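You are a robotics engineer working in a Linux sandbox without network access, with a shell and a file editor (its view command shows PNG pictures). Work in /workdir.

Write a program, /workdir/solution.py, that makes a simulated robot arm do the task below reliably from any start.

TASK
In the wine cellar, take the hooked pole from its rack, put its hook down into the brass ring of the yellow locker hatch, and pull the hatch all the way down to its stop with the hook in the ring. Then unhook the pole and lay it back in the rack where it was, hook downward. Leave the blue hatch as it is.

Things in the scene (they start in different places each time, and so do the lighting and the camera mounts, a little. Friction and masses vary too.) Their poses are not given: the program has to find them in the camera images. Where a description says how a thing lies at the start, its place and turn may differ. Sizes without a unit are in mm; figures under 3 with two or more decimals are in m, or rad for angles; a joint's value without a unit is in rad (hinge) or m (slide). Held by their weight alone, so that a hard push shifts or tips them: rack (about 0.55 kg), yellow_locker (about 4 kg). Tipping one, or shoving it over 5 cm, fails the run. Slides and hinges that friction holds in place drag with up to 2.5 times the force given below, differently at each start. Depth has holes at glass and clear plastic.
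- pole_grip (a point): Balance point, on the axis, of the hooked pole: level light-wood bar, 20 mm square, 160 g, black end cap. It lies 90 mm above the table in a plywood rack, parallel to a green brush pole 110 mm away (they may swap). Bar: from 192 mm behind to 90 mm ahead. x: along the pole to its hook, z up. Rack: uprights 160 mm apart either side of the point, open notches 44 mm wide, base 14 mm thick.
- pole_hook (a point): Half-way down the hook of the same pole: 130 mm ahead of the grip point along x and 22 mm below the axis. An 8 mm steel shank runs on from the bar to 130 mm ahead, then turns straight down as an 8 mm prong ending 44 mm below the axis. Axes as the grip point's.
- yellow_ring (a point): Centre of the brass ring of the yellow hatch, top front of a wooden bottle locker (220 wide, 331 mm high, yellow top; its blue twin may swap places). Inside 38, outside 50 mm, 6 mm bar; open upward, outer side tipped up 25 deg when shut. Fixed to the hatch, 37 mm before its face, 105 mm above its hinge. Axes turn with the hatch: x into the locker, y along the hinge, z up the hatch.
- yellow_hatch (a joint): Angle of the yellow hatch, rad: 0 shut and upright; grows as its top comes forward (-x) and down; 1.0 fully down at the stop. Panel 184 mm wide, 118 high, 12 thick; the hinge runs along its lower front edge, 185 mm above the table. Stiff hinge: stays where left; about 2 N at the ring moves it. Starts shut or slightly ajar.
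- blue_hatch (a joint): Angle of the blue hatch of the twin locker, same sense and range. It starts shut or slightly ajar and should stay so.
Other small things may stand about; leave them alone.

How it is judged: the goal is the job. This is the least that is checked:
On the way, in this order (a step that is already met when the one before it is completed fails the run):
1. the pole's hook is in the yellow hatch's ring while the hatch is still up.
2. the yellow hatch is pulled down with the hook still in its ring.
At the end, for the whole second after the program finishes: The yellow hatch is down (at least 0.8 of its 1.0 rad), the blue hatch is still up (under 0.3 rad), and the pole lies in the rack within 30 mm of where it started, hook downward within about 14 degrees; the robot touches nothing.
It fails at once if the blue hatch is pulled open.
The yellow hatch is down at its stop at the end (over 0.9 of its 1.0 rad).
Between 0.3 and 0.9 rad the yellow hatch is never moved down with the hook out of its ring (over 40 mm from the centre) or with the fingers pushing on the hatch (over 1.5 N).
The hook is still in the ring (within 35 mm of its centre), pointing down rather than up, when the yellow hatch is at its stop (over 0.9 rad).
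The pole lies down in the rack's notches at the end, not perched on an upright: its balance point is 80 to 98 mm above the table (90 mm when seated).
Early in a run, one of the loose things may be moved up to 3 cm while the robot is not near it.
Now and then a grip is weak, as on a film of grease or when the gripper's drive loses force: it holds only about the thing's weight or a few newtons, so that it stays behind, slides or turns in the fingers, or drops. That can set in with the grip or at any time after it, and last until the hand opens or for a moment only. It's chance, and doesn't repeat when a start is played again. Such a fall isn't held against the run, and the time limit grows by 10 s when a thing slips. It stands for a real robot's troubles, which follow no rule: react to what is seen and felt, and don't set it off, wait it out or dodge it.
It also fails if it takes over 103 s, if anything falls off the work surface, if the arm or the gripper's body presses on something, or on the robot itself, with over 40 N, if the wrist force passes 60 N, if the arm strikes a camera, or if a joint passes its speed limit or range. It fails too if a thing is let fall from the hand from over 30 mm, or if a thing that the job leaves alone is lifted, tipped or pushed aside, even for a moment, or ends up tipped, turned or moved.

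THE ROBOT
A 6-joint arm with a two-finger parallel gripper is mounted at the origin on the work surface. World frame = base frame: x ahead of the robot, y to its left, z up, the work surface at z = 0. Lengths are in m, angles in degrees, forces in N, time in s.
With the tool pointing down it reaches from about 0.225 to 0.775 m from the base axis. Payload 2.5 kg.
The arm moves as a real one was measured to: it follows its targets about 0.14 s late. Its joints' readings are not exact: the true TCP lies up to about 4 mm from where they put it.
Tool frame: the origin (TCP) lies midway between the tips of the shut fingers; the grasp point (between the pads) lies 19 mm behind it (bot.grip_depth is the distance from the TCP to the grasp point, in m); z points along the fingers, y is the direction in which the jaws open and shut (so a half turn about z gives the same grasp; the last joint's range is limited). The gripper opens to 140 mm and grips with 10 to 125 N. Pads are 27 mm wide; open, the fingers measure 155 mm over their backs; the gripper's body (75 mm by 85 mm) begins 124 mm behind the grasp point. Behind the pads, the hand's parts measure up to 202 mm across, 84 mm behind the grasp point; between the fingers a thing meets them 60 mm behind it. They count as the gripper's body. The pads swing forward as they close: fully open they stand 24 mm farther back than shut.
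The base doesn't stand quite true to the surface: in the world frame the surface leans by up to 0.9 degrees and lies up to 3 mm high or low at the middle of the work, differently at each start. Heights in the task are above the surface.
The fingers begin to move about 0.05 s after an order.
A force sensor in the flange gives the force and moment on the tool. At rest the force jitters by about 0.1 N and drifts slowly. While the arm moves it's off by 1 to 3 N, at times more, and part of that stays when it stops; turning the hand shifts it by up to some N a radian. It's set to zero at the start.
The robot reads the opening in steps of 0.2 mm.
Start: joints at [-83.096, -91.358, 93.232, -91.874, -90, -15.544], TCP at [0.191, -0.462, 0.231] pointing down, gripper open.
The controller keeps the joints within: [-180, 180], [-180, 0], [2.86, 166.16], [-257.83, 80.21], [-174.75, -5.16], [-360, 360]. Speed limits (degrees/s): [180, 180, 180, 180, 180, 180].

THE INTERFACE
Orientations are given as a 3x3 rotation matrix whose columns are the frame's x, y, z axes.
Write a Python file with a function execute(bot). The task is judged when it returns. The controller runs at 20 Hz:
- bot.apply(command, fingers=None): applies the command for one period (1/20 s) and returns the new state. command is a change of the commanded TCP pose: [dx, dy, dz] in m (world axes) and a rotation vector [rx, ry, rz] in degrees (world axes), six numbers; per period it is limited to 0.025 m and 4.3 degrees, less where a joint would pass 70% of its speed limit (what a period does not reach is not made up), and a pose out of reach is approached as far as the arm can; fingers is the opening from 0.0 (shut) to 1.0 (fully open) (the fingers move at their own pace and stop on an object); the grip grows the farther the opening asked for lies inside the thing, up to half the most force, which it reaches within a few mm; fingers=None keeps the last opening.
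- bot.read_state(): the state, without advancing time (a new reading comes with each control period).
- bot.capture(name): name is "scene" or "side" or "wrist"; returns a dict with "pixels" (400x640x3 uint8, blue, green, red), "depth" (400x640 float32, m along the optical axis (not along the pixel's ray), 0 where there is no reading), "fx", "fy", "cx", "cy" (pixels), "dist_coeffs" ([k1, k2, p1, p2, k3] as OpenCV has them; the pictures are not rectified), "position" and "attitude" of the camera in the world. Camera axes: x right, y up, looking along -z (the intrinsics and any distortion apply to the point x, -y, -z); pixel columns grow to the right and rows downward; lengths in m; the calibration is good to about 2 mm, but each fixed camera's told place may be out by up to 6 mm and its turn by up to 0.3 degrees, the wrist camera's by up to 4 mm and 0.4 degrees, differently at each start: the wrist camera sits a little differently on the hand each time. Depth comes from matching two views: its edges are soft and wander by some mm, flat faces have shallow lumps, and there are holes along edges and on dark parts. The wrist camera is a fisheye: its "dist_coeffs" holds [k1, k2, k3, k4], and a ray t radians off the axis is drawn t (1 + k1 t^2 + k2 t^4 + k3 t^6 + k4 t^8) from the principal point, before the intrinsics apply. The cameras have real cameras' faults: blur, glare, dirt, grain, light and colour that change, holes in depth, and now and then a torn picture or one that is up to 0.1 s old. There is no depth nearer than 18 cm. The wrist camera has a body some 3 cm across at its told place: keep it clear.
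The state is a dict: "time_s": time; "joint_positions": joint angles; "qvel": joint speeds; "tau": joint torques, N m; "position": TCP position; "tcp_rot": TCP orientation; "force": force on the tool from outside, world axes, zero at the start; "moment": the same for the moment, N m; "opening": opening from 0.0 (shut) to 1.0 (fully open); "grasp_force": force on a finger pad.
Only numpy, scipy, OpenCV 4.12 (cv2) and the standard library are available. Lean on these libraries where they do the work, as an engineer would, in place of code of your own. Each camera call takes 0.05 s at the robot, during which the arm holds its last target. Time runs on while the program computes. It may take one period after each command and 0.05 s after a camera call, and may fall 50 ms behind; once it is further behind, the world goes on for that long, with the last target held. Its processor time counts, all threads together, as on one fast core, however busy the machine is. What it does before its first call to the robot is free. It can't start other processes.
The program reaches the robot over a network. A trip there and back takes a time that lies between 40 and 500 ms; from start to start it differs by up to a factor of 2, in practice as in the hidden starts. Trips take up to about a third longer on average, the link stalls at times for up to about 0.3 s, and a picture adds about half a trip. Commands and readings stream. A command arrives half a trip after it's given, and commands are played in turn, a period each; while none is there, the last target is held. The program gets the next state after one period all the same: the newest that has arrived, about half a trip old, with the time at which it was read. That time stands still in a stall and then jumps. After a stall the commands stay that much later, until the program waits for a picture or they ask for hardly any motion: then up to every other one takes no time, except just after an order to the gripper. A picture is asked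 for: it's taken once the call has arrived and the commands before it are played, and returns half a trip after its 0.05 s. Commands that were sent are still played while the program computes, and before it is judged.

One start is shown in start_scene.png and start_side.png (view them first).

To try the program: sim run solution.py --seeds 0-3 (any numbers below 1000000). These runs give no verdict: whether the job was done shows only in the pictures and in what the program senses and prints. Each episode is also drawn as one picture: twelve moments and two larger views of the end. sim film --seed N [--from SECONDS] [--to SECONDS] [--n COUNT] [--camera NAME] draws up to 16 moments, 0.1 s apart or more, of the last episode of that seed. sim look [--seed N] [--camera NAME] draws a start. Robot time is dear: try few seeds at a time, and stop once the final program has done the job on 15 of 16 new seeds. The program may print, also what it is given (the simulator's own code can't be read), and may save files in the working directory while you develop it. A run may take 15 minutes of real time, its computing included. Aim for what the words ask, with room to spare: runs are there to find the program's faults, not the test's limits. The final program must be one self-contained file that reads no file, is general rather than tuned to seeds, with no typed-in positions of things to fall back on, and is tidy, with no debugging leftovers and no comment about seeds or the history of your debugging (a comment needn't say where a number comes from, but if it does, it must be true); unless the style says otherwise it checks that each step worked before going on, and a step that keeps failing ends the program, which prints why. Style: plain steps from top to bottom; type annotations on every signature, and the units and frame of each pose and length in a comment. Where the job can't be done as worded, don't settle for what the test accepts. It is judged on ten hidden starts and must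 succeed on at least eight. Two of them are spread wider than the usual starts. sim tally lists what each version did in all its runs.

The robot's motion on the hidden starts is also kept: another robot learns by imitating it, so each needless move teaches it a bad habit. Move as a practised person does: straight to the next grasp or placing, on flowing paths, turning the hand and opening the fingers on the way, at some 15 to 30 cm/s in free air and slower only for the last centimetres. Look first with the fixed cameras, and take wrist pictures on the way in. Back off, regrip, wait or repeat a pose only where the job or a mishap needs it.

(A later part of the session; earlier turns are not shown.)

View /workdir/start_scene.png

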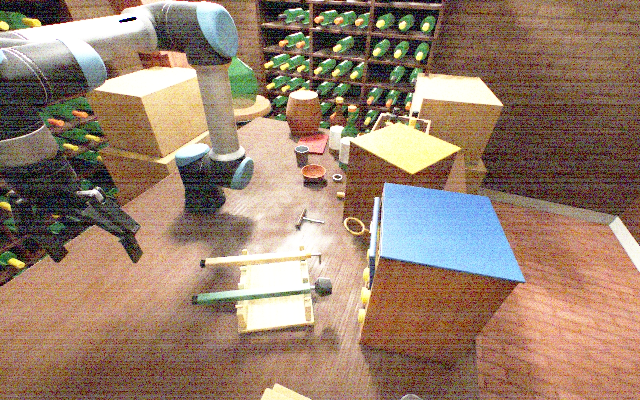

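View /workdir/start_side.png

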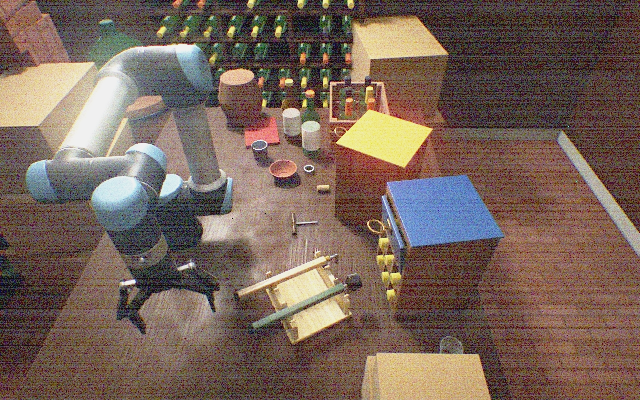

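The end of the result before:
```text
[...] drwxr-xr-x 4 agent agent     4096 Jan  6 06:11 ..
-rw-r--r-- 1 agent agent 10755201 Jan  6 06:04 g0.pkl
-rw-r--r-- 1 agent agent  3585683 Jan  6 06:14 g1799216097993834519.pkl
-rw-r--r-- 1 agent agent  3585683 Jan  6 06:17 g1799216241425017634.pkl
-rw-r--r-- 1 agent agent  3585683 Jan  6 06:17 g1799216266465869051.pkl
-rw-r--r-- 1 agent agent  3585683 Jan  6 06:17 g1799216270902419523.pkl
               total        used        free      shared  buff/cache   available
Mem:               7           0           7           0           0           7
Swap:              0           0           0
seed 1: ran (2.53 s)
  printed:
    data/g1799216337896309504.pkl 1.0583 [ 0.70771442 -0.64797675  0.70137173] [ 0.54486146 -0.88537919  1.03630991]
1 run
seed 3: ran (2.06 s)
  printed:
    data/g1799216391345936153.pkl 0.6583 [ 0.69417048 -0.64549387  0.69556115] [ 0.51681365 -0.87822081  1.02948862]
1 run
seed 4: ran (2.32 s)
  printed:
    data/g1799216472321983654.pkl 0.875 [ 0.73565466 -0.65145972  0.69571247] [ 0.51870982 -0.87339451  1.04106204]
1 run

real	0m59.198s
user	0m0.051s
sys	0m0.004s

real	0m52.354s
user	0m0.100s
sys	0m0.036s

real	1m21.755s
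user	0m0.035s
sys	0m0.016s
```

```bash
cd /workdir/data; mv g1799216097993834519.pkl g2.pkl; mv g1799216241425017634.pkl g9.pkl; mv g1799216266465869051.pkl g10.pkl; mv g1799216270902419523.pkl g11.pkl; mv g1799216337896309504.pkl g1.pkl; mv g1799216391345936153.pkl g3.pkl; mv g1799216472321983654.pkl g4.pkl; cd ..
cat > v.py <<'E'
import pickle,cv2,numpy as np
S=[0,1,2,3,4,9,10,11]
for part,ss in enumerate([S[:4],S[4:]]):
    rows=[]
    for s in ss:
        d=pickle.load(open(f'data/g{s}.pkl','rb'))
        r=[d['scene'][0]['pixels'],d['side'][0]['pixels']]
        z=d['scene'][0]['depth']; c=cv2.applyColorMap(np.clip((z-0.4)*255,0,255).astype('u1'),cv2.COLORMAP_TURBO); c[z==0]=0
        rows.append(np.hstack(r+[c]))
    cv2.imwrite(f'pics/m{part}.png',np.vstack(rows))
E
python3 v.py
```

View /workdir/pics/m0.png

View /workdir/pics/m1.png

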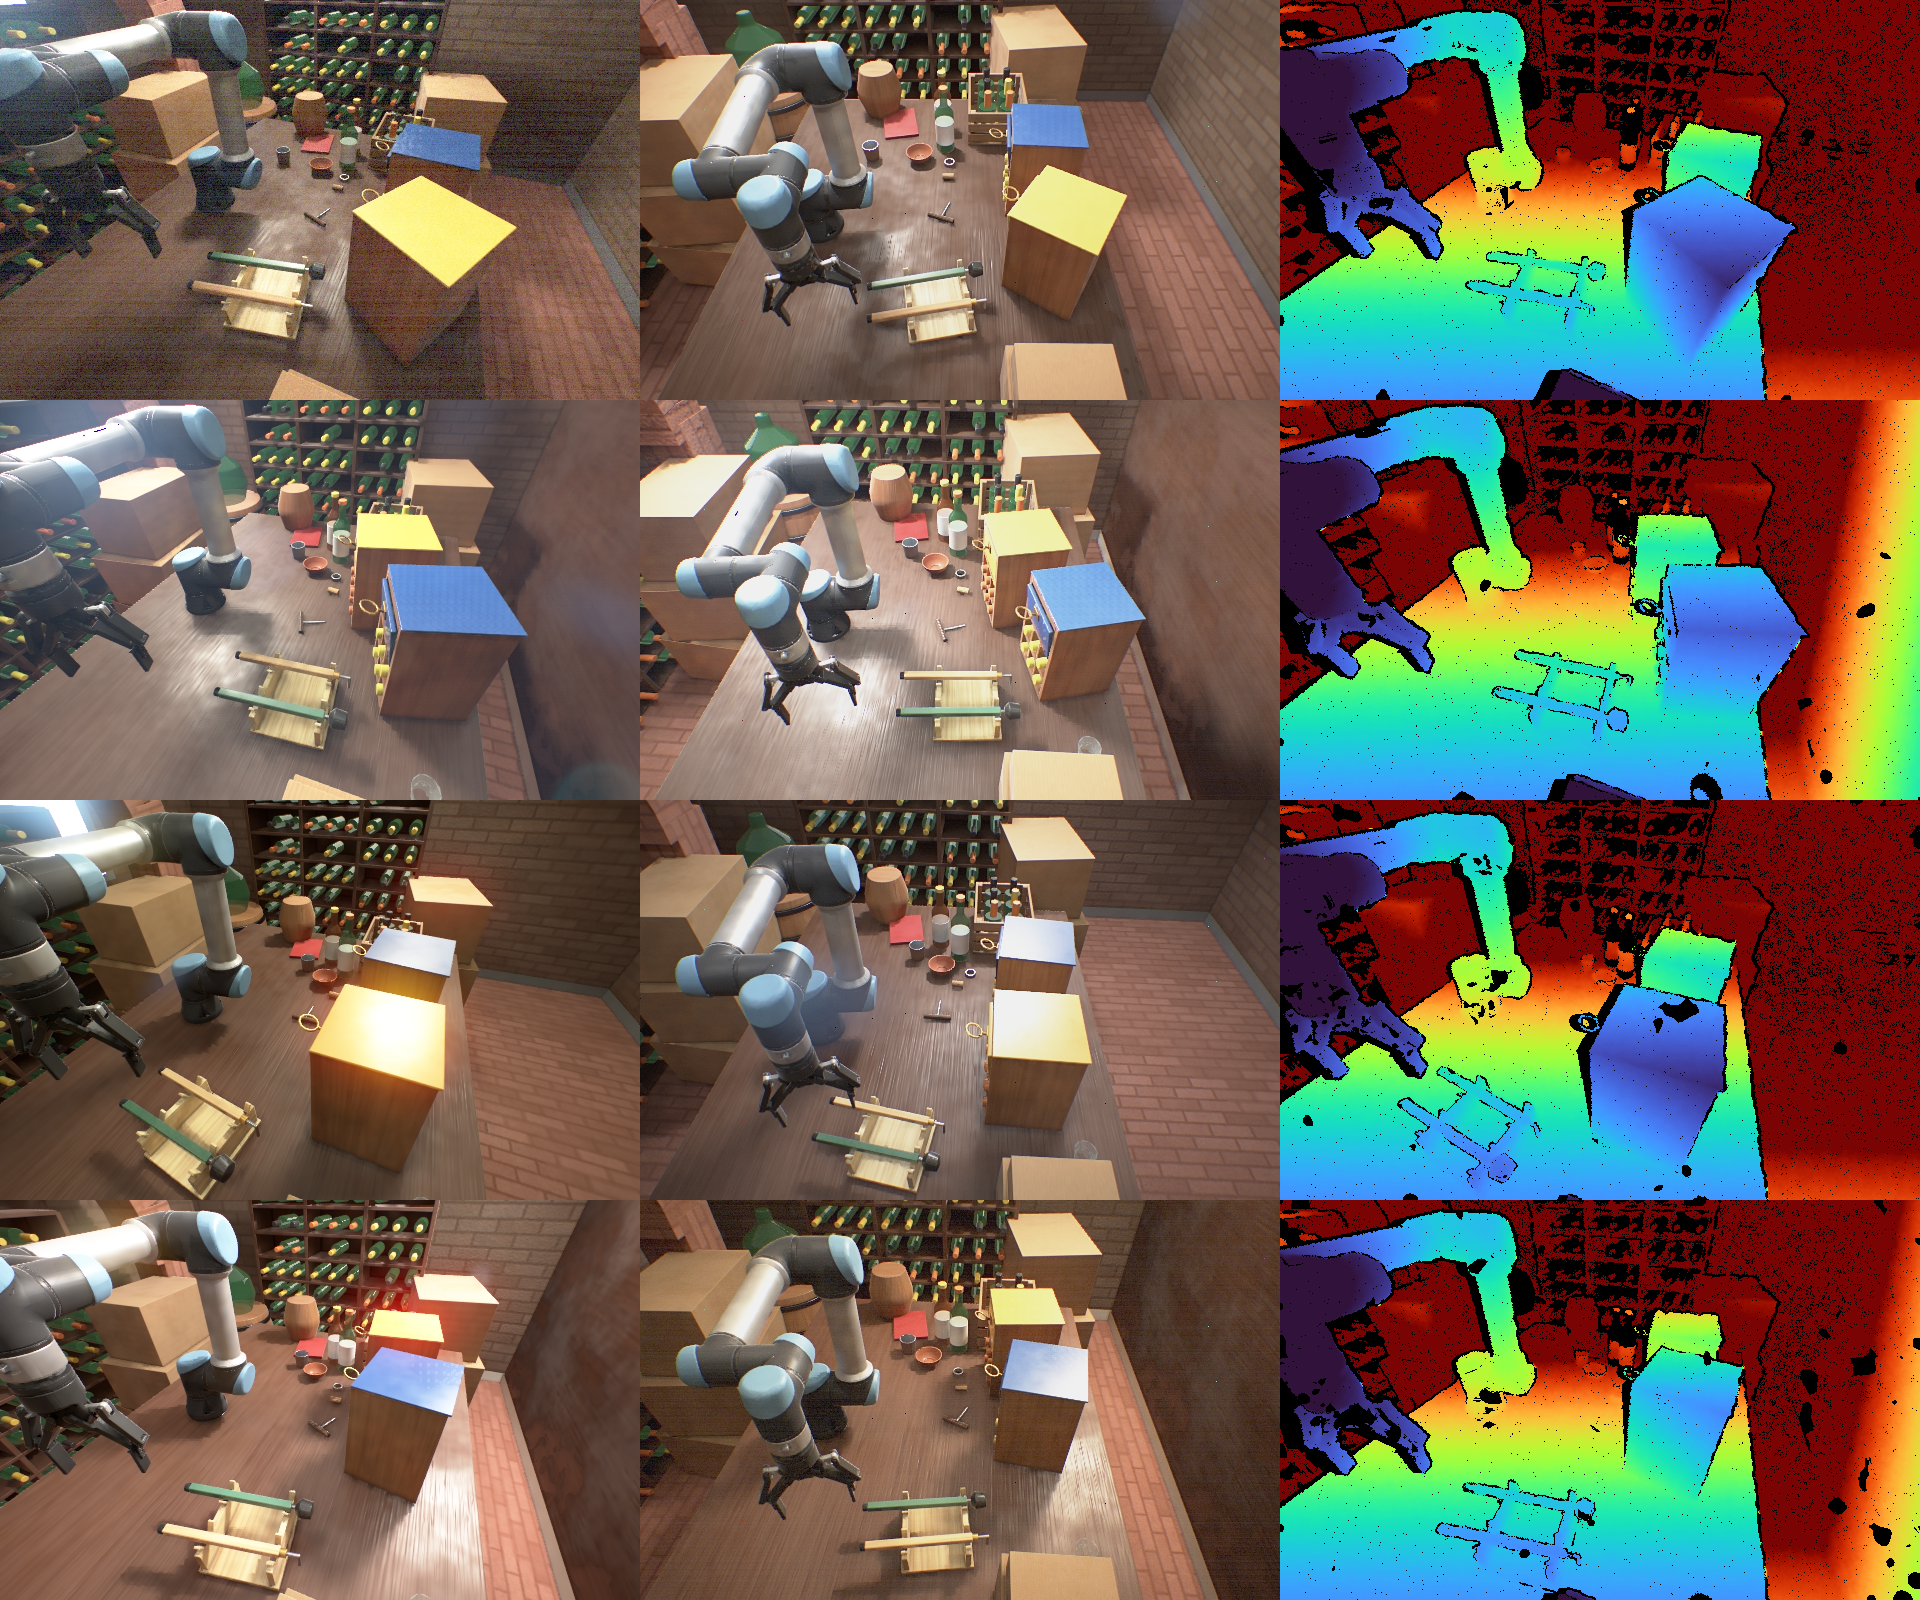

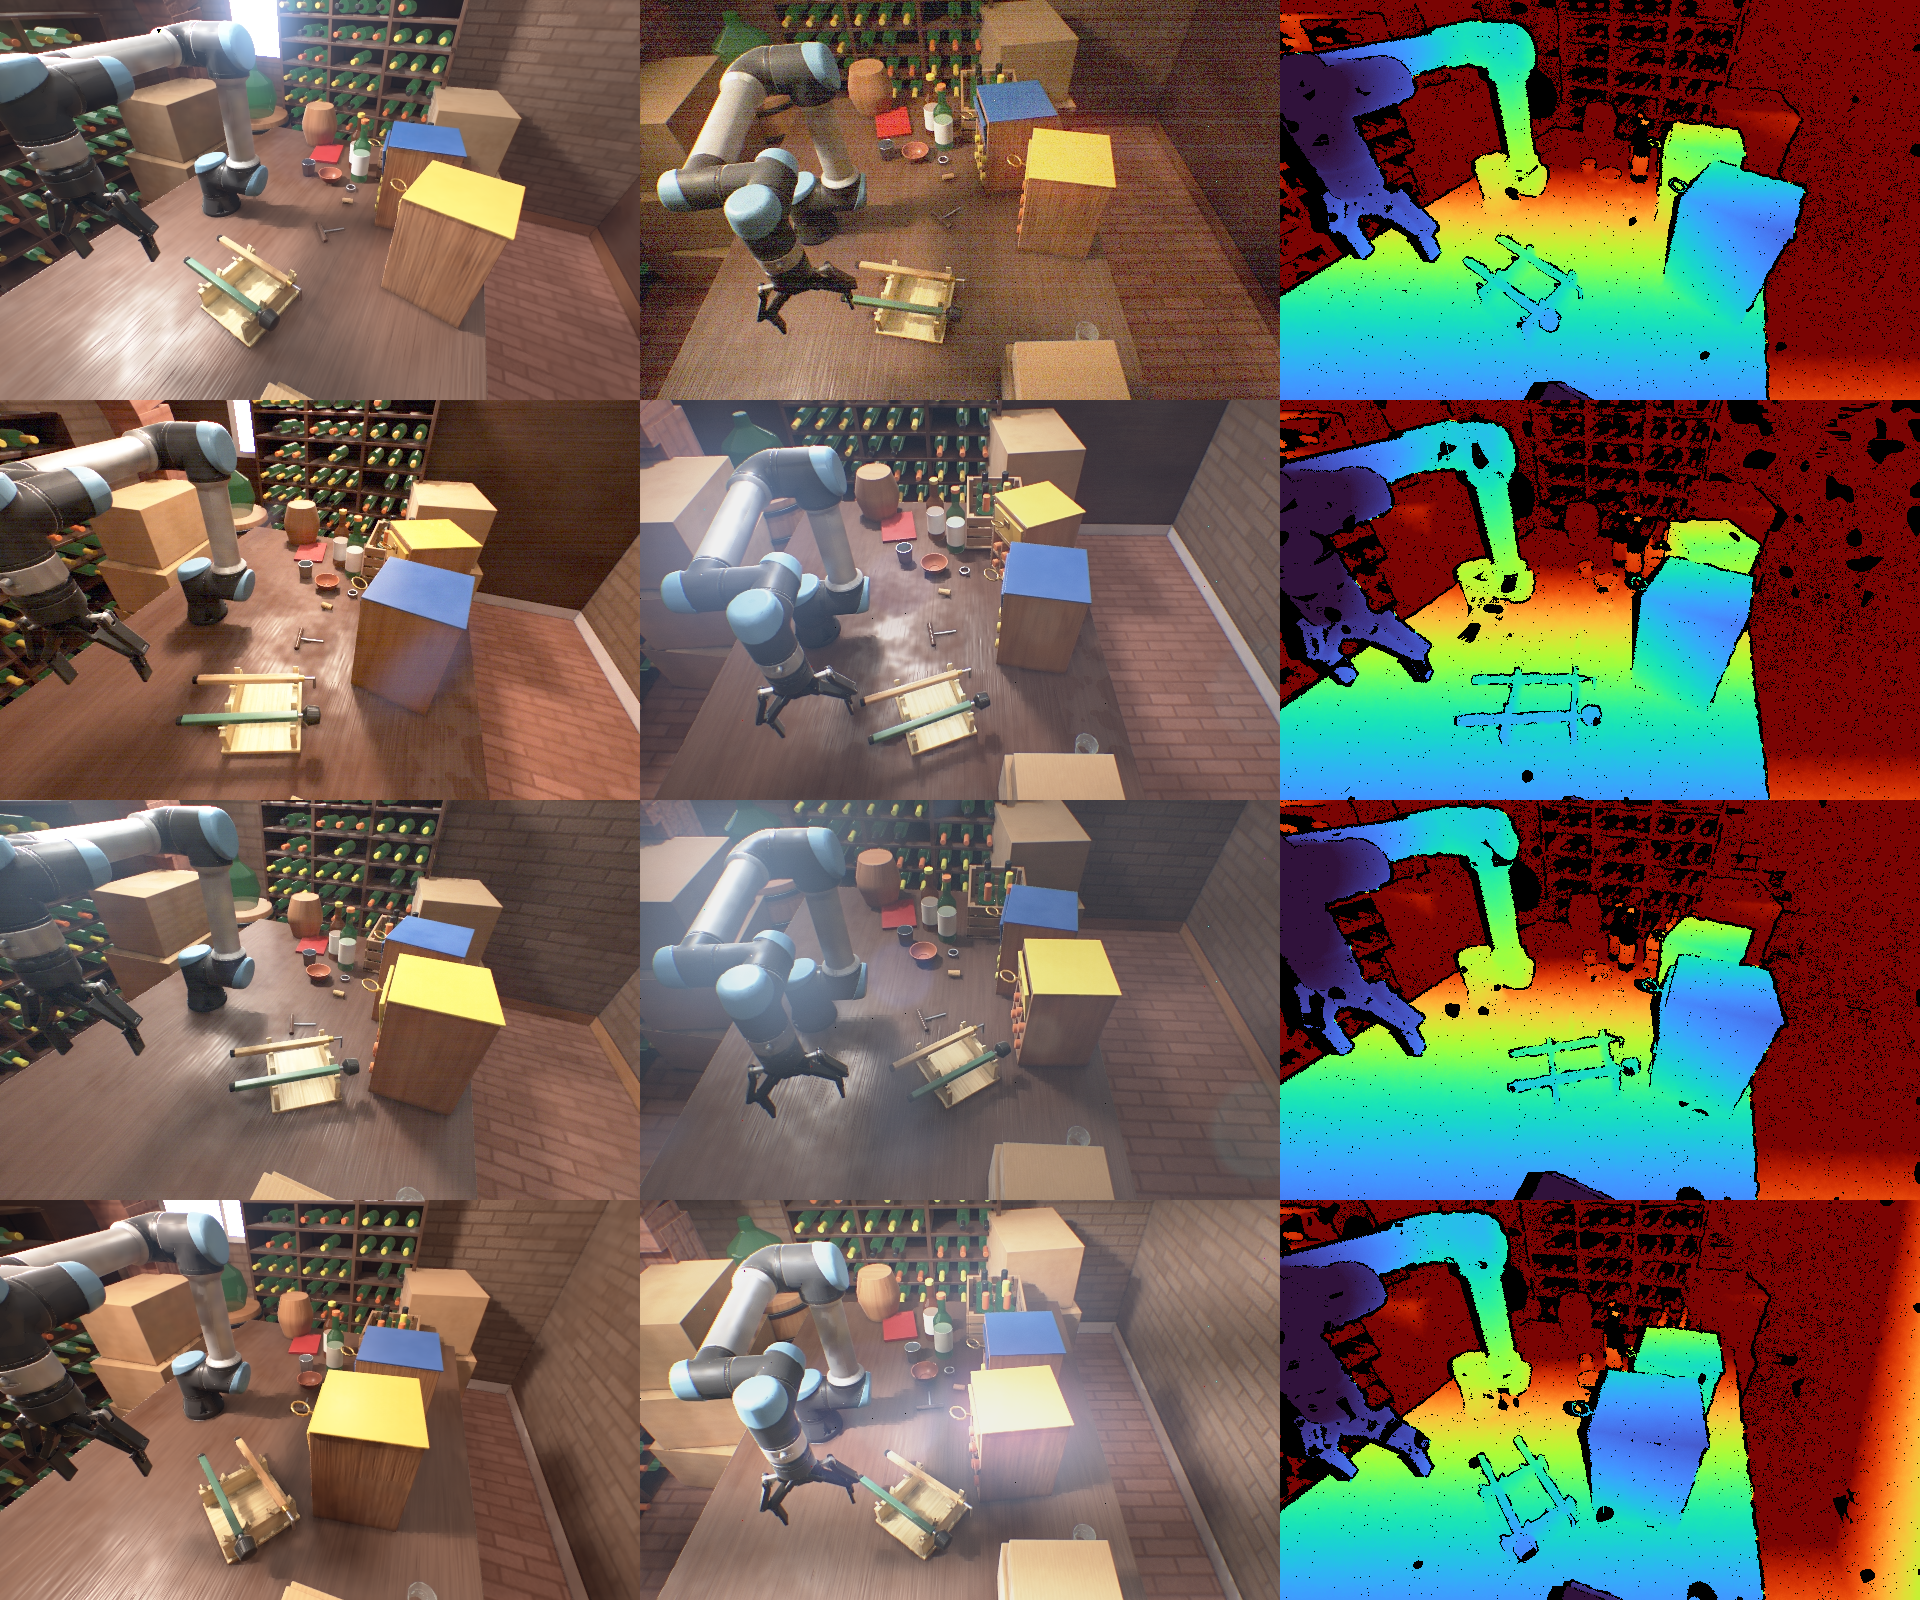

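```bash
cd /workdir; cat > lib.py <<'E'
import pickle,cv2,numpy as np
def rays(p,fish):
    K=np.array([[p['fx'],0,p['cx']],[0,p['fy'],p['cy']],[0,0,1.]])
    u,v=np.meshgrid(np.arange(640.),np.arange(400.))
    uv=np.stack([u,v],-1).reshape(-1,1,2)
    n=(cv2.fisheye.undistortPoints(uv,K,np.array(p['dist_coeffs'])) if fish else cv2.undistortPoints(uv,K,np.array(p['dist_coeffs']))).reshape(400,640,2)
    return np.dstack([n[...,0],-n[...,1],-np.ones((400,640))])
def cloud(p):
    r=rays(p,len(p['dist_coeffs'])==4)
    P=(r*p['depth'][...,None])@p['attitude'].T+p['position']
    return P,p['depth']>0
def top(ps,x0,x1,y0,y1,res,zmax=0.4,zmin=-0.02):
    W=int((x1-x0)/res);H=int((y1-y0)/res)
    img=np.zeros((H,W,3),'u1');hz=np.zeros((H,W,3),'u1')
    Ps=[];Cs=[]
    for p in ps:
        P,ok=cloud(p);Ps.append(P[ok]);Cs.append(p['pixels'][ok])
    P=np.vstack(Ps);C=np.vstack(Cs)
    i=((P[:,0]-x0)/res).astype(int);j=((y1-P[:,1])/res).astype(int)
    k=(i>=0)&(i<W)&(j>=0)&(j<H)&(P[:,2]<zmax)&(P[:,2]>zmin)
    o=np.argsort(P[k,2]);i=i[k][o];j=j[k][o]
    img[j,i]=C[k][o]
    hz[j,i]=cv2.applyColorMap(((P[k,2][o]-zmin)/(zmax-zmin)*255).astype('u1')[:,None],cv2.COLORMAP_TURBO)[:,0]
    return img,hz
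S=[0,1,2,3,4,9,10,11]
def load(s): return pickle.load(open(f'data/g{s}.pkl','rb'))
E
cat > v.py <<'E'
from lib import *
ims=[]
for s in S:
    d=load(s)
    a,b=top([d['scene'][0],d['side'][0]],0,1.1,-0.7,0.7,0.0025)
    for x in np.arange(0,1.1,.1): cv2.line(a,(int(x/.0025),0),(int(x/.0025),8),(255,255,255))
    for y in np.arange(0,1.4,.1): cv2.line(a,(0,int(y/.0025)),(8,int(y/.0025)),(255,255,255))
    ims.append(a)
cv2.imwrite('pics/m0.png',np.vstack([np.hstack(ims[:4]),np.hstack(ims[4:])]))
E
python3 v.py
```

View /workdir/pics/m0.png

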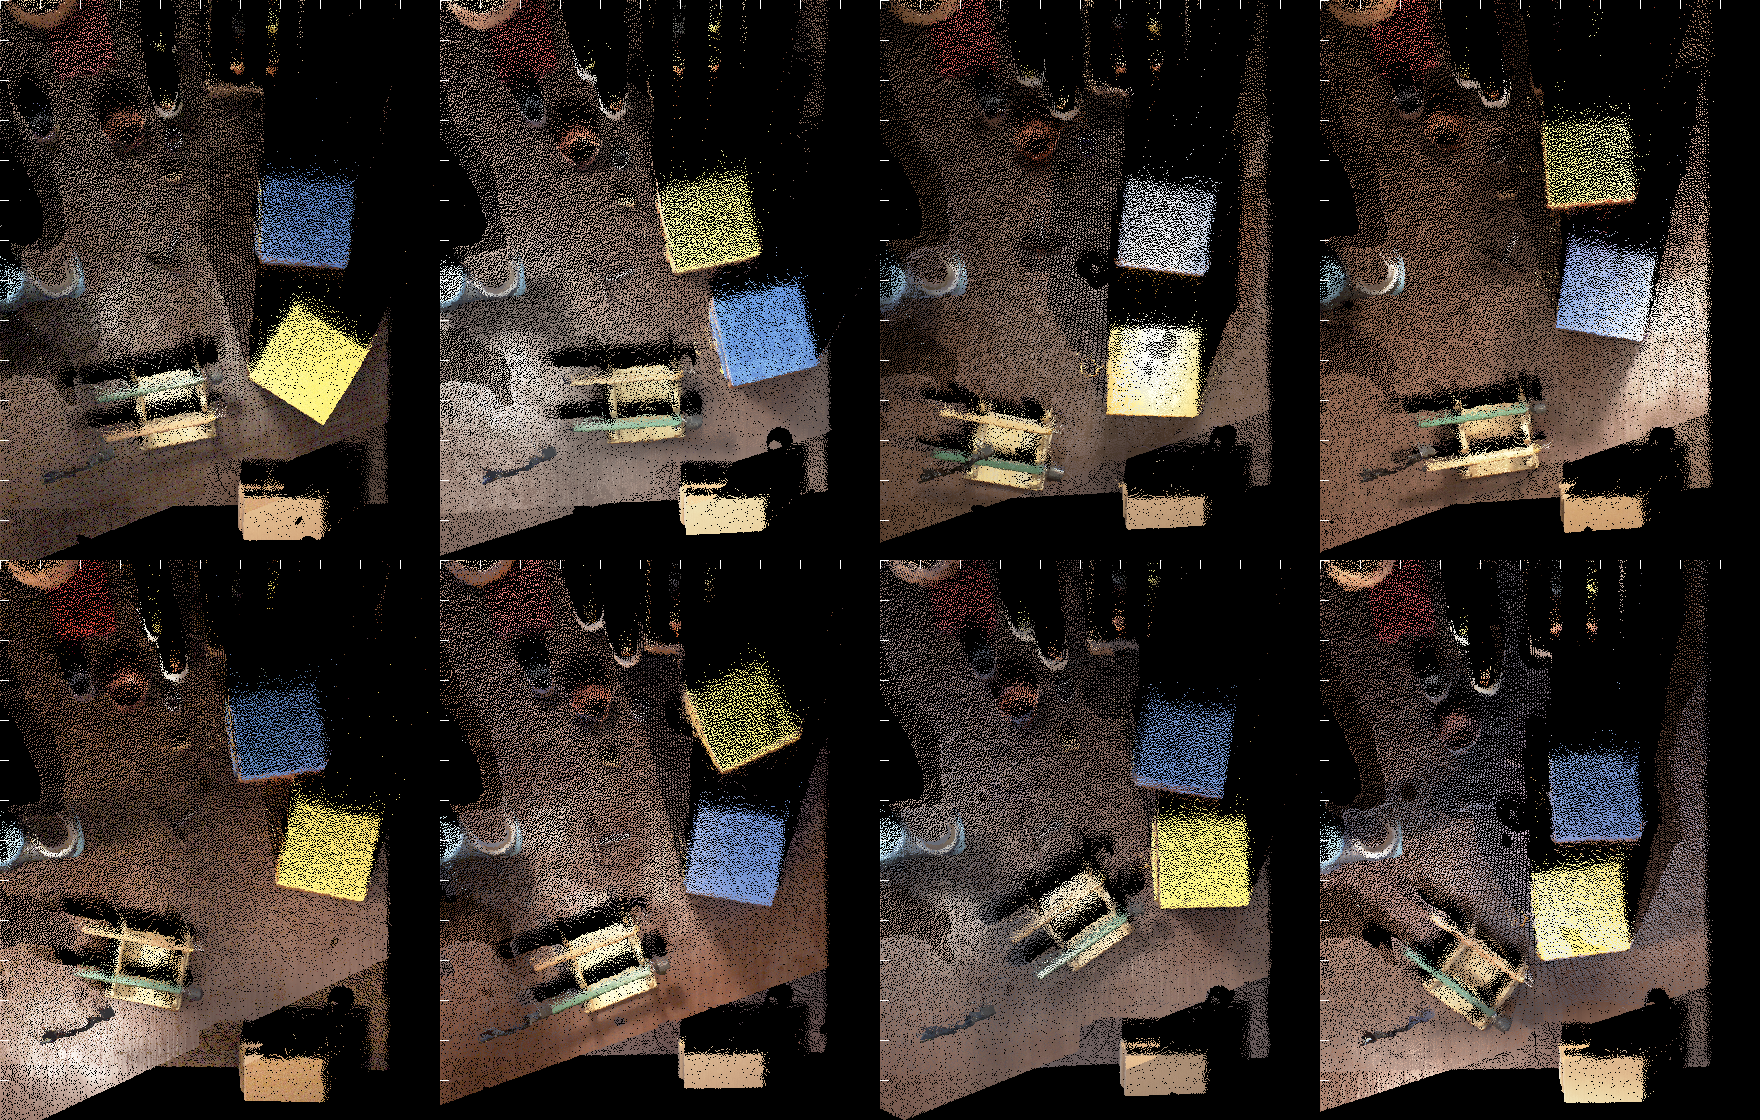

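```bash
cd /workdir; cat > v.py <<'E'
from lib import *
d=load(1)
a=cv2.resize(d['scene'][0]['pixels'][140:360,200:440],None,fx=4,fy=4,interpolation=cv2.INTER_CUBIC)
b=cv2.resize(d['side'][0]['pixels'][140:360,240:480],None,fx=4,fy=4,interpolation=cv2.INTER_CUBIC)
r=[]
for n in ['scene','side']:
    _,h=top([d[n][0]],0.28,0.76,-0.48,-0.14,0.003,zmax=0.14,zmin=-0.01)
    r.append(cv2.resize(h,(960,680),interpolation=cv2.INTER_NEAREST))
cv2.imwrite('pics/m0.png',np.vstack([np.hstack([a,b]),np.hstack(r)]))
for s in S:
    d=load(s)
    for n in ['scene','side']:
        P,ok=cloud(d[n][0]);P=P[ok]
        k=(abs(P[:,2])<.025)&(P[:,0]>0.15)&(P[:,0]<.9)&(abs(P[:,1])<.55)
        Q=P[k]
        for t in(.02,.008,.004,.004):
            A=np.c_[Q[:,:2]-[.5,0],np.ones(len(Q))];c=np.linalg.lstsq(A,Q[:,2],rcond=None)[0];r=Q[:,2]-A@c;Q=Q[abs(r)<t]
        h=P[:,2]-np.c_[P[:,:2]-[.5,0],np.ones(len(P))]@c
        k=(abs(h-.331)<.015)&(P[:,0]>0.5)&(P[:,0]<.95)&(abs(P[:,1])<.4)
        print(s,n,np.degrees(c[:2]).round(2),(c[2]*1e3).round(1),(r.std()*1e3).round(1),np.percentile(h[k]*1e3,[10,50,90]).round(1))
E
python3 v.py
```

View /workdir/pics/m0.png

```text
0 scene [-0.15  0.7 ] 11.0 1.8 [327.7 330.5 332.2]
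0 side [-0.26  0.62] -1.7 2.1 [326.4 330.7 333.7]
1 scene [-0.63  0.09] -0.2 1.8 [326.6 329.6 331.4]
1 side [-0.78  0.02] 0.4 2.1 [324.2 328.6 332. ]
2 scene [0.01 0.79] 1.4 1.8 [328.4 331.1 332.8]
2 side [0.26 0.58] 1.1 2.1 [326.4 330.6 333.9]
3 scene [0.89 0.13] -8.0 1.8 [327.3 331.2 333.1]
3 side [0.99 0.03] -5.2 2.1 [325.6 330.2 333.7]
4 scene [-0.66 -0.15] 7.4 1.8 [326.1 330.3 332.1]
4 side [-0.75  0.01] 3.0 2.1 [325.2 330.2 333.4]
9 scene [-0.57 -0.08] 1.2 1.8 [326.5 331.  333.1]
9 side [-0.72 -0.  ] -6.1 2.1 [325.4 330.4 334. ]
10 scene [-0.47  0.52] 5.5 1.8 [326.2 330.3 332.2]
10 side [-0.65  0.53] -2.1 2.1 [326.7 332.  335.6]
11 scene [ 0.24 -0.38] -4.2 1.8 [327.  330.1 331.9]
11 side [ 0.36 -0.17] 3.2 2.1 [324.6 329.7 333. ]
```

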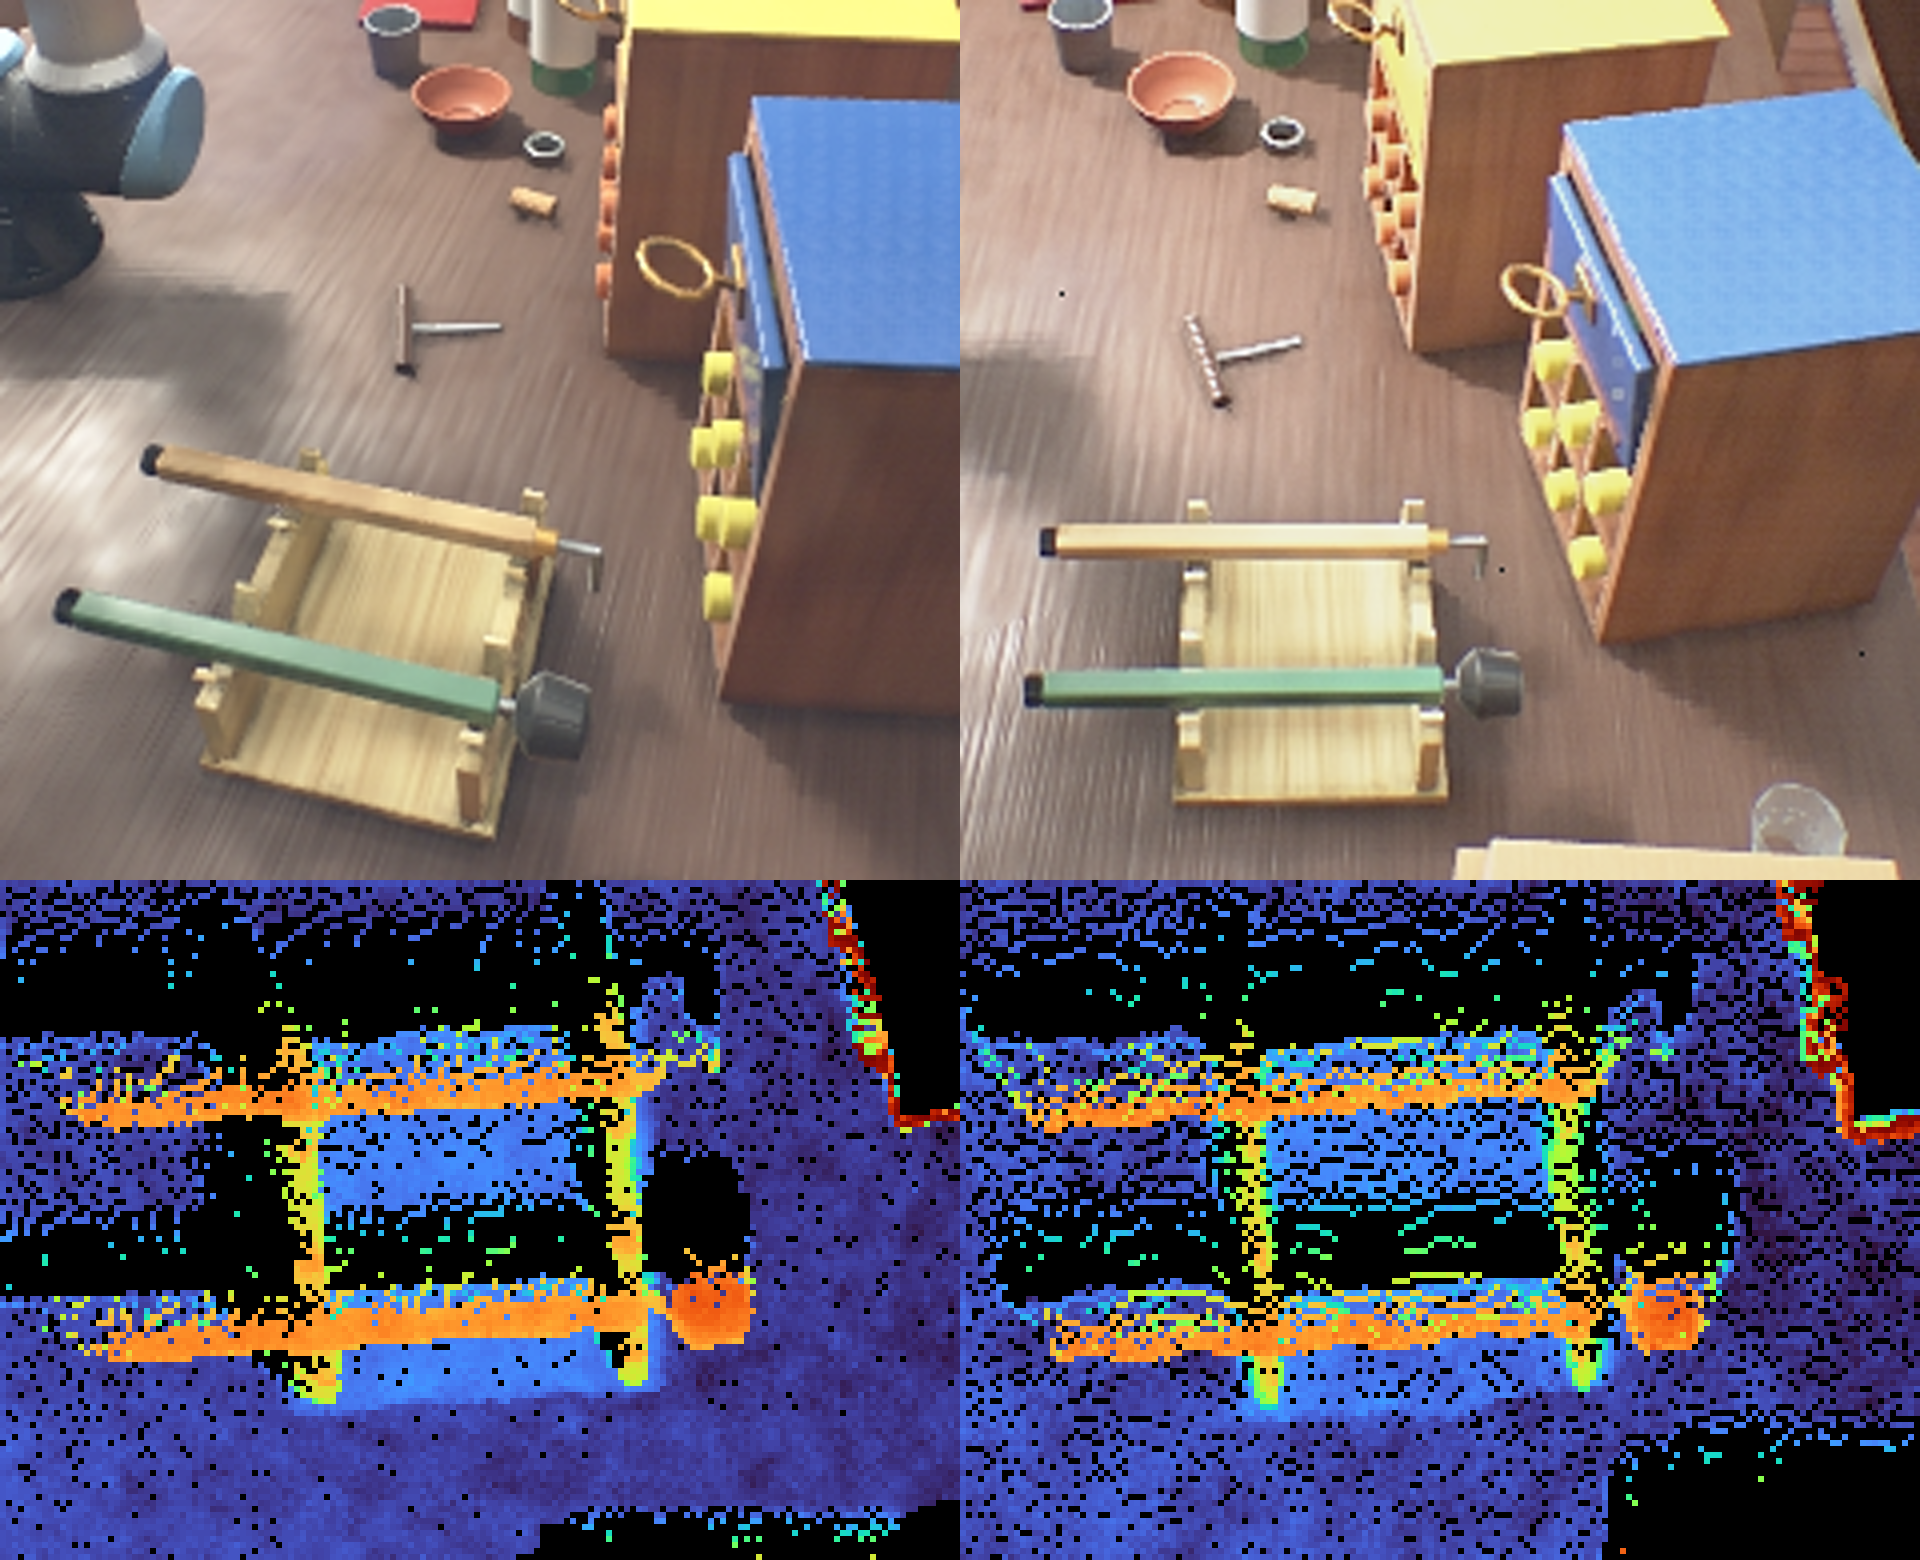

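```bash
cd /workdir; cat > base.py <<'E'
from __future__ import annotations
from dataclasses import dataclass
from typing import Any, Callable
import cv2
import numpy as np
from scipy.optimize import least_squares
from scipy.spatial.transform import Rotation, Slerp
cv2.setNumThreads(1)
Array=np.ndarray
PERIOD=0.05
class StepFailed(Exception): pass

def pose(x=0.,y=0.,z=0.,yaw=0.,pitch=0.,roll=0.):
    T=np.eye(4);T[:3,:3]=Rotation.from_euler('ZYX',[yaw,pitch,roll]).as_matrix();T[:3,3]=x,y,z
    return T
def carry(T,p): return p@T[:3,:3].T+T[:3,3]
inv=np.linalg.inv
def yaw_of(T): return float(np.arctan2(T[1,0],T[0,0]))
_R={}
class View:
    def __init__(self,pic):
        self.pixels=pic['pixels'];self.depth=pic['depth']
        self.K=np.array([[pic['fx'],0,pic['cx']],[0,pic['fy'],pic['cy']],[0,0,1.]])
        self.dist=np.asarray(pic['dist_coeffs'],float);self.fish=len(self.dist)==4
        self.pose=np.eye(4);self.pose[:3,:3]=np.asarray(pic['attitude'])*[1,-1,-1];self.pose[:3,3]=pic['position']
        key=self.K.tobytes()
        if key not in _R:
            uv=np.dstack(np.meshgrid(np.arange(0,641.,8),np.arange(0,401.,8))).reshape(-1,1,2)
            n=(cv2.fisheye if self.fish else cv2).undistortPoints(uv,self.K,self.dist).reshape(51,81,2).astype('f4')
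            u,v=np.meshgrid(np.arange(640,dtype='f4')/8,np.arange(400,dtype='f4')/8)
            _R[key]=np.dstack([cv2.remap(n,u,v,cv2.INTER_LINEAR),np.ones((400,640),'f4')])
        ok=self.depth>0
        self.points=carry(self.pose.astype('f4'),_R[key][ok]*self.depth[ok][:,None]);self.colours=self.pixels[ok].astype('f4')
    def project(self,p):
        q=carry(inv(self.pose),p.reshape(-1,3)).reshape(-1,1,3)
        uv=(cv2.fisheye if self.fish else cv2).projectPoints(q,np.zeros(3),np.zeros(3),self.K,self.dist)[0]
        return uv.reshape(p.shape[:-1]+(2,))

def fit_table(P):
    P=P[::7];P=P[(np.hypot(P[:,0],P[:,1])<0.9)&(P[:,0]>0.1)]
    A=np.c_[P[:,:2],np.ones(len(P))];c=np.zeros(3)
    for band in(0.025,0.010,0.005,0.004):
        k=abs(P[:,2]-A@c)<band
        c=np.linalg.lstsq(A[k],P[k,2],rcond=None)[0]
    return pose(0,0,c[2],0,-c[0],c[1])

def occupancy(xy,half,cell):
    n=int(round(2*half/cell));ij=np.floor((xy+half)/cell).astype(int);k=((ij>=0)&(ij<n)).all(1)
    g=np.zeros((n,n),'u1');g[ij[k,0],ij[k,1]]=1
    return g
def cells(xy,half,cell):
    return tuple(np.clip(np.floor((xy+half)/cell).astype(int),0,int(round(2*half/cell))-1).T)

def find_lockers(P,C):
    k=(abs(P[:,2]-0.331)<0.007)&(np.hypot(P[:,0],P[:,1])<1.15);P=P[k];C=C[k]
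    g=cv2.morphologyEx(occupancy(P[:,:2],1.2,0.005),cv2.MORPH_CLOSE,np.ones((3,3)))
    g=cv2.morphologyEx(g,cv2.MORPH_OPEN,np.ones((3,3)))
    core=cv2.erode(g,np.ones((7,7)))
    n,lab,st,cen=cv2.connectedComponentsWithStats(core)
    out=[]
    for i in range(1,n):
        if st[i,4]<400: continue
        k=cv2.dilate((lab==i).astype('u1'),np.ones((9,9)))[cells(P[:,:2],1.2,0.005)]>0
        (x,y),size,a=cv2.minAreaRect(P[k,:2].astype('f4'))
        b,gr,r=C[k].mean(0)
        out.append((x,y,size,a,(r+gr)/2-b,st[i,4]))
    return out

def find_rack(P,C,yaws=np.radians(np.arange(-180,180,4))):
    tall=cv2.dilate(occupancy(P[(P[:,2]>0.135)&(P[:,2]<0.19),:2],1.2,0.005),np.ones((5,5)))
    k=(P[:,2]>0.07)&(P[:,2]<0.115)&(np.hypot(P[:,0],P[:,1])<0.9);P=P[k];C=C[k]
    k=tall[cells(P[:,:2],1.2,0.005)]==0;P=P[k];C=C[k]
    g=cv2.dilate(occupancy(P[:,:2],1.2,0.005),np.ones((3,3)))
    n,lab,st,cen=cv2.connectedComponentsWithStats(g)
    mid=cen[1+np.argmax(st[1:,4])][::-1]*0.005-1.2
    k=np.linalg.norm(P[:,:2]-mid,axis=1)<0.28;P=P[k];C=C[k]
    cell=0.004
    x,y=np.meshgrid(np.arange(-52,53)*cell,np.arange(-27,28)*cell,indexing='ij')
    bars=(abs(abs(y)-0.055)<0.011)&(x>-0.192)&(x<0.09)
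    up=(abs(abs(x)-0.08)<0.007)&(abs(y)<0.09)
    T=np.where(bars|up,1.,-0.3).astype('f4')
    best=(-1,)
    for yaw in yaws:
        F=pose(*mid,0,yaw)
        g=occupancy(carry(inv(F),P)[:,:2],0.3,cell).astype('f4')
        _,s,_,(j,i)=cv2.minMaxLoc(cv2.matchTemplate(g,T,cv2.TM_CCORR))
        if s>best[0]: best=(s,F@pose((i+52.5)*cell-0.3,(j+27.5)*cell-0.3,0))
    s,F=best
    Q=carry(inv(F),P);gr=[]
    for side in(-0.055,0.055):
        k=(abs(Q[:,1]-side)<0.012)&(Q[:,0]>-0.18)&(Q[:,0]<0.07)&(Q[:,2]>0.085)
        gr.append(np.median(C[k,1]-C[k,2]))
    return F@pose(0,-0.055 if gr[0]<gr[1] else 0.055,0.09),s,gr

class Arm:
    def __init__(self,bot):
        self.bot=bot;self.state=bot.read_state();self.target=self.measured();self.log=[]
    def measured(self):
        T=np.eye(4);T[:3,:3]=self.state['tcp_rot'];T[:3,3]=self.state['position'];return T
    def step(self,T,fingers=None):
        turn=Rotation.from_matrix(T[:3,:3]@self.target[:3,:3].T).as_rotvec(degrees=True)
        self.state=self.bot.apply(np.r_[T[:3,3]-self.target[:3,3],turn],fingers);self.target=T
        self.log.append((T,self.state))
    def hold(self,n,fingers=None):
        for _ in range(n): self.step(self.target,fingers)
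    def move(self,legs,fingers=None,stop=None):
        R0=Rotation.from_matrix(self.target[:3,:3]);knots=[np.r_[self.target[:3,3],0,0,0]];t=[0.]
        for T,v in legs:
            k=np.r_[T[:3,3],(Rotation.from_matrix(T[:3,:3])*R0.inv()).as_rotvec()];d=k-knots[-1]
            t.append(t[-1]+max(np.linalg.norm(d[:3])/v,np.linalg.norm(d[3:])/1.1,1e-3));knots.append(k)
        w=np.hanning(11)[1:-1];w/=w.sum()
        ts=np.arange(-len(w)+2,np.ceil(t[-1]/PERIOD)+len(w))*PERIOD
        path=np.column_stack([np.convolve(np.interp(ts,t,c),w,'valid') for c in np.array(knots).T])
        for p in path:
            T=np.eye(4);T[:3,3]=p[:3];T[:3,:3]=(Rotation.from_rotvec(p[3:])*R0).as_matrix()
            self.step(T,fingers)
            if stop and stop(): return False
        return True
E
cat > v.py <<'E'
from lib import *
from base import *
import time
for s in S:
    d=load(s);t=time.process_time()
    V=[View(d[n][0]) for n in['scene','side']]
    Ts=[fit_table(v.points) for v in V];Ps=[carry(inv(T),v.points) for T,v in zip(Ts,V)]
    P=np.vstack(Ps);C=np.vstack([v.colours for v in V]);t1=time.process_time()
    L=find_lockers(P,C);t2=time.process_time()
    F,sc,gr=find_rack(P,C)
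    print(s,round(t1-t,3),round(t2-t1,3),round(time.process_time()-t2,3),F[:3,3].round(3),np.degrees(yaw_of(F)),sc,gr)
    for l in L: print('   ',np.round(np.r_[l[0],l[1],l[2],l[3:]],3))
E
python3 v.py
```

```text
0 4.261 0.02 0.54 [ 0.441 -0.364  0.09 ] 12.0 571.3999633789062 [np.float32(-38.0), np.float32(12.0)]
    [ 7.71000e-01 -2.00000e-01  2.32000e-01  2.33000e-01  5.81080e+01
  1.05925e+02  1.43700e+03]
    [ 7.6700e-01  1.5400e-01  2.3500e-01  2.3100e-01  8.5612e+01 -7.7827e+01
  1.4980e+03]
1 3.091 0.051 0.723 [ 0.505 -0.244  0.09 ] 4.0 675.0 [np.float32(32.0), np.float32(-27.0)]
    [6.7100e-01 1.4700e-01 2.2800e-01 2.3000e-01 1.1689e+01 8.2901e+01
 1.4140e+03]
    [ 8.0800e-01 -1.3000e-01  2.3200e-01  2.3300e-01  1.3555e+01 -8.2637e+01
  1.4940e+03]
2 1.986 0.096 0.752 [ 0.335 -0.356  0.09 ] -8.0 594.0 [np.float32(30.0), np.float32(-33.0)]
    [ 6.8700e-01 -2.2200e-01  2.3200e-01  2.3400e-01  8.7390e+01  4.5673e+01
  1.5990e+03]
    [ 7.2000e-01  1.4000e-01  2.3600e-01  2.3700e-01  8.3819e+01 -9.4960e+00
  1.5250e+03]
3 0.31 0.052 0.733 [ 0.445 -0.442  0.09 ] 8.0 697.0 [np.float32(-19.0), np.float32(32.0)]
    [6.7700e-01 3.0200e-01 2.2800e-01 2.3700e-01 4.6270e+00 7.4608e+01
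 1.4580e+03]
    [ 7.2100e-01 -2.3000e-02  2.3600e-01  2.3000e-01  8.1197e+01 -4.2618e+01
  1.5220e+03]
4 0.444 0.157 0.654 [ 0.38  -0.252  0.09 ] -8.0 643.2999877929688 [np.float32(24.0), np.float32(-41.0)]
    [ 6.9300e-01  2.7100e-01  2.2900e-01  2.2700e-01  8.2280e+00 -6.8579e+01
  1.4080e+03]
    [ 8.19000e-01 -2.30000e-02  2.38000e-01  2.25000e-01  7.73990e+01
  1.17933e+02  1.46600e+03]
9 1.743 0.02 0.57 [ 0.402 -0.257  0.09 ] 19.999999999999996 668.8999633789062 [np.float32(22.0), np.float32(-38.0)]
    [ 7.3900e-01 -3.4000e-02  2.4000e-01  2.2600e-01  8.1135e+01 -7.0971e+01
  1.5230e+03]
    [7.56000e-01 3.16000e-01 2.31000e-01 2.39000e-01 2.44360e+01 1.00805e+02
 1.39600e+03]
10 0.517 0.074 0.547 [ 0.474 -0.15   0.09 ] 36.0 623.7999877929688 [np.float32(14.0), np.float32(-26.0)]
    [ 7.5800e-01  2.3900e-01  2.4200e-01  2.3100e-01  8.1374e+01 -7.0988e+01
  1.4990e+03]
    [ 8.05000e-01 -4.70000e-02  2.27000e-01  2.39000e-01  1.66100e+00
  1.06865e+02  1.58900e+03]
11 0.479 0.103 0.553 [ 0.425 -0.296  0.09 ] -36.0 689.2000122070312 [np.float32(30.0), np.float32(-51.0)]
    [ 6.5300e-01 -1.7700e-01  2.2900e-01  2.3100e-01  7.4010e+00  8.1597e+01
  1.5130e+03]
    [ 6.9000e-01  1.1000e-01  2.2400e-01  2.3000e-01  3.0840e+00 -6.8249e+01
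  1.4630e+03]
```

```bash
cd /workdir; sed -i 's|^def carry(T,p): return .*|def carry(T,p): return cv2.transform(np.ascontiguousarray(p).reshape(-1,1,3),T[:3]).reshape(p.shape)|' base.py; python3 v.py | grep -v '^ ' | cut -c1-60
cat base.py > ex1.py; cat >> ex1.py <<'E'
import pickle,time
def execute(bot):
    arm=Arm(bot);out={'pics':[]}
    def snap(tag,n='wrist'):
        p=bot.capture(n);out['pics'].append((tag,p,arm.target.copy(),bot.read_state()));return View(p)
    V=[snap(n,n) for n in['scene','side']]
    Ts=[fit_table(v.points) for v in V];Ps=[carry(inv(T),v.points) for T,v in zip(Ts,V)]
    P=np.vstack(Ps);C=np.vstack([v.colours for v in V])
    L=max(find_lockers(P,C),key=lambda l:l[4]);F,sc,gr=find_rack(P,C,np.radians(np.arange(-88,90,4)))
    table=(Ts[0]+Ts[1])/2;table[:3,:3]=Rotation.from_matrix(table[:3,:3]).as_matrix()
    yaw=(np.radians(L[3])+np.pi/4)%(np.pi/2)-np.pi/4
    locker=table@pose(L[0],L[1],0,yaw);pole=table@F
    hand=pose(pitch=np.radians(-10))@pose(0,0,-0.015,roll=np.pi)
    arm.move([(pole@pose(0,0,0.13)@hand,0.28)],0.5);arm.hold(3)
    v=snap('above')
    T=fit_table(v.points);print('table',table[:3,3],table[:3,2],T[:3,3],T[:3,2])
    dz=np.median((lambda z:z[abs(z)<0.012])(carry(inv(table),v.points)[:,2]));print(dz);table=table@pose(z=dz)
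    Q=carry(inv(pole@pose(z=dz)),v.points);k=(abs(Q[:,2]-0.01)<0.006)&(abs(Q[:,1])<0.025)&(Q[:,0]>-0.18)&(Q[:,0]<0.065)&(abs(Q[:,0]+0.08)>0.015)
    a,b=np.polyfit(Q[k,0],Q[k,1],1);print(a,b,k.sum(),np.median(Q[k,2]))
    pole=pole@pose(0,b,dz,a);locker=locker@pose(z=dz)
    arm.move([(pole@pose(0,0,0.03)@hand,0.2),(pole@hand,0.08)],0.4)
    arm.hold(16,0.0);print(arm.state['opening'],arm.state['grasp_force'])
    snap('grasped')
    ring=locker@pose(-0.160,0,0.29)
    h=lambda x,z: ring@pose(x-0.13,0,z)@hand
    arm.move([(pole@pose(0,0,0.07)@hand,0.15)]);arm.hold(3);snap('lifted')
    arm.move([(pole@pose(-0.04,0,0.2)@hand,0.25),(h(-0.03,0.085),0.25)]);arm.hold(3);snap('near')
    arm.move([(h(0,0.075),0.15)]);arm.hold(3);snap('over');snap('over_s','side')
    arm.move([(h(0.03,0.11),0.15)]);arm.hold(3);snap('high')
    arm.move([(h(-0.05,0.09),0.15),(pole@pose(0,0,0.2)@hand,0.25),(pole@pose(0,0,0.06)@hand,0.25)]);arm.hold(3);snap('back')
    arm.move([(pole@pose(0,0,-0.003)@hand,0.05)]);arm.hold(10);arm.hold(10,0.4)
    arm.move([(pole@pose(0,0,0.1)@hand,0.2)]);arm.hold(3);snap('end')
    out.update(log=arm.log,pole=pole,locker=locker,table=table,hand=hand)
    name=f'data/e{time.time_ns()}.pkl';print(name);pickle.dump(out,open(name,'wb'))
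E
time sim run ex1.py --seeds 2
```

```text
0 0.492 0.024 0.524 [ 0.441 -0.364  0.09 ] 12.0 571.39996337
1 0.087 0.017 0.496 [ 0.505 -0.244  0.09 ] 4.0 675.0 [np.flo
2 0.04 0.015 0.472 [ 0.335 -0.356  0.09 ] -8.0 594.0 [np.flo
3 0.042 0.013 0.442 [ 0.445 -0.442  0.09 ] 8.0 697.0 [np.flo
4 0.045 0.012 0.424 [ 0.38  -0.252  0.09 ] -8.0 643.29998779
9 0.041 0.013 0.501 [ 0.402 -0.257  0.09 ] 19.99999999999999
10 0.048 0.015 0.52 [ 0.474 -0.15   0.09 ] 36.0 623.79998779
11 0.038 0.012 0.398 [ 0.425 -0.296  0.09 ] -36.0 689.200012
seed 2: ran (21.01 s, 0.24 s of it while the program computed)
  peaks (forces smoothed over 0.04 s; joint_speed as a share of its limit): {'wrist_N': 52.85, 'joint_speed': 0.26}
  printed:
    table [ 0.          0.         -0.00022285] [-0.00305971 -0.01251147  0.99991705] [ 0.         0.        -0.0032941] [-3.54652684e-03 -9.41558751e-04  9.99993268e-01]
    0.0011001942
    -0.025313320965125456 -0.010840271218953866 3540 0.009778604
    0.12422142857142857 63.01237463951111
    data/e1799217073514670839.pkl
seed 2 drawn, picture: /workdir/pics/film_16_2.png
1 run

real	5m30.232s
user	0m0.041s
sys	0m0.025s
```

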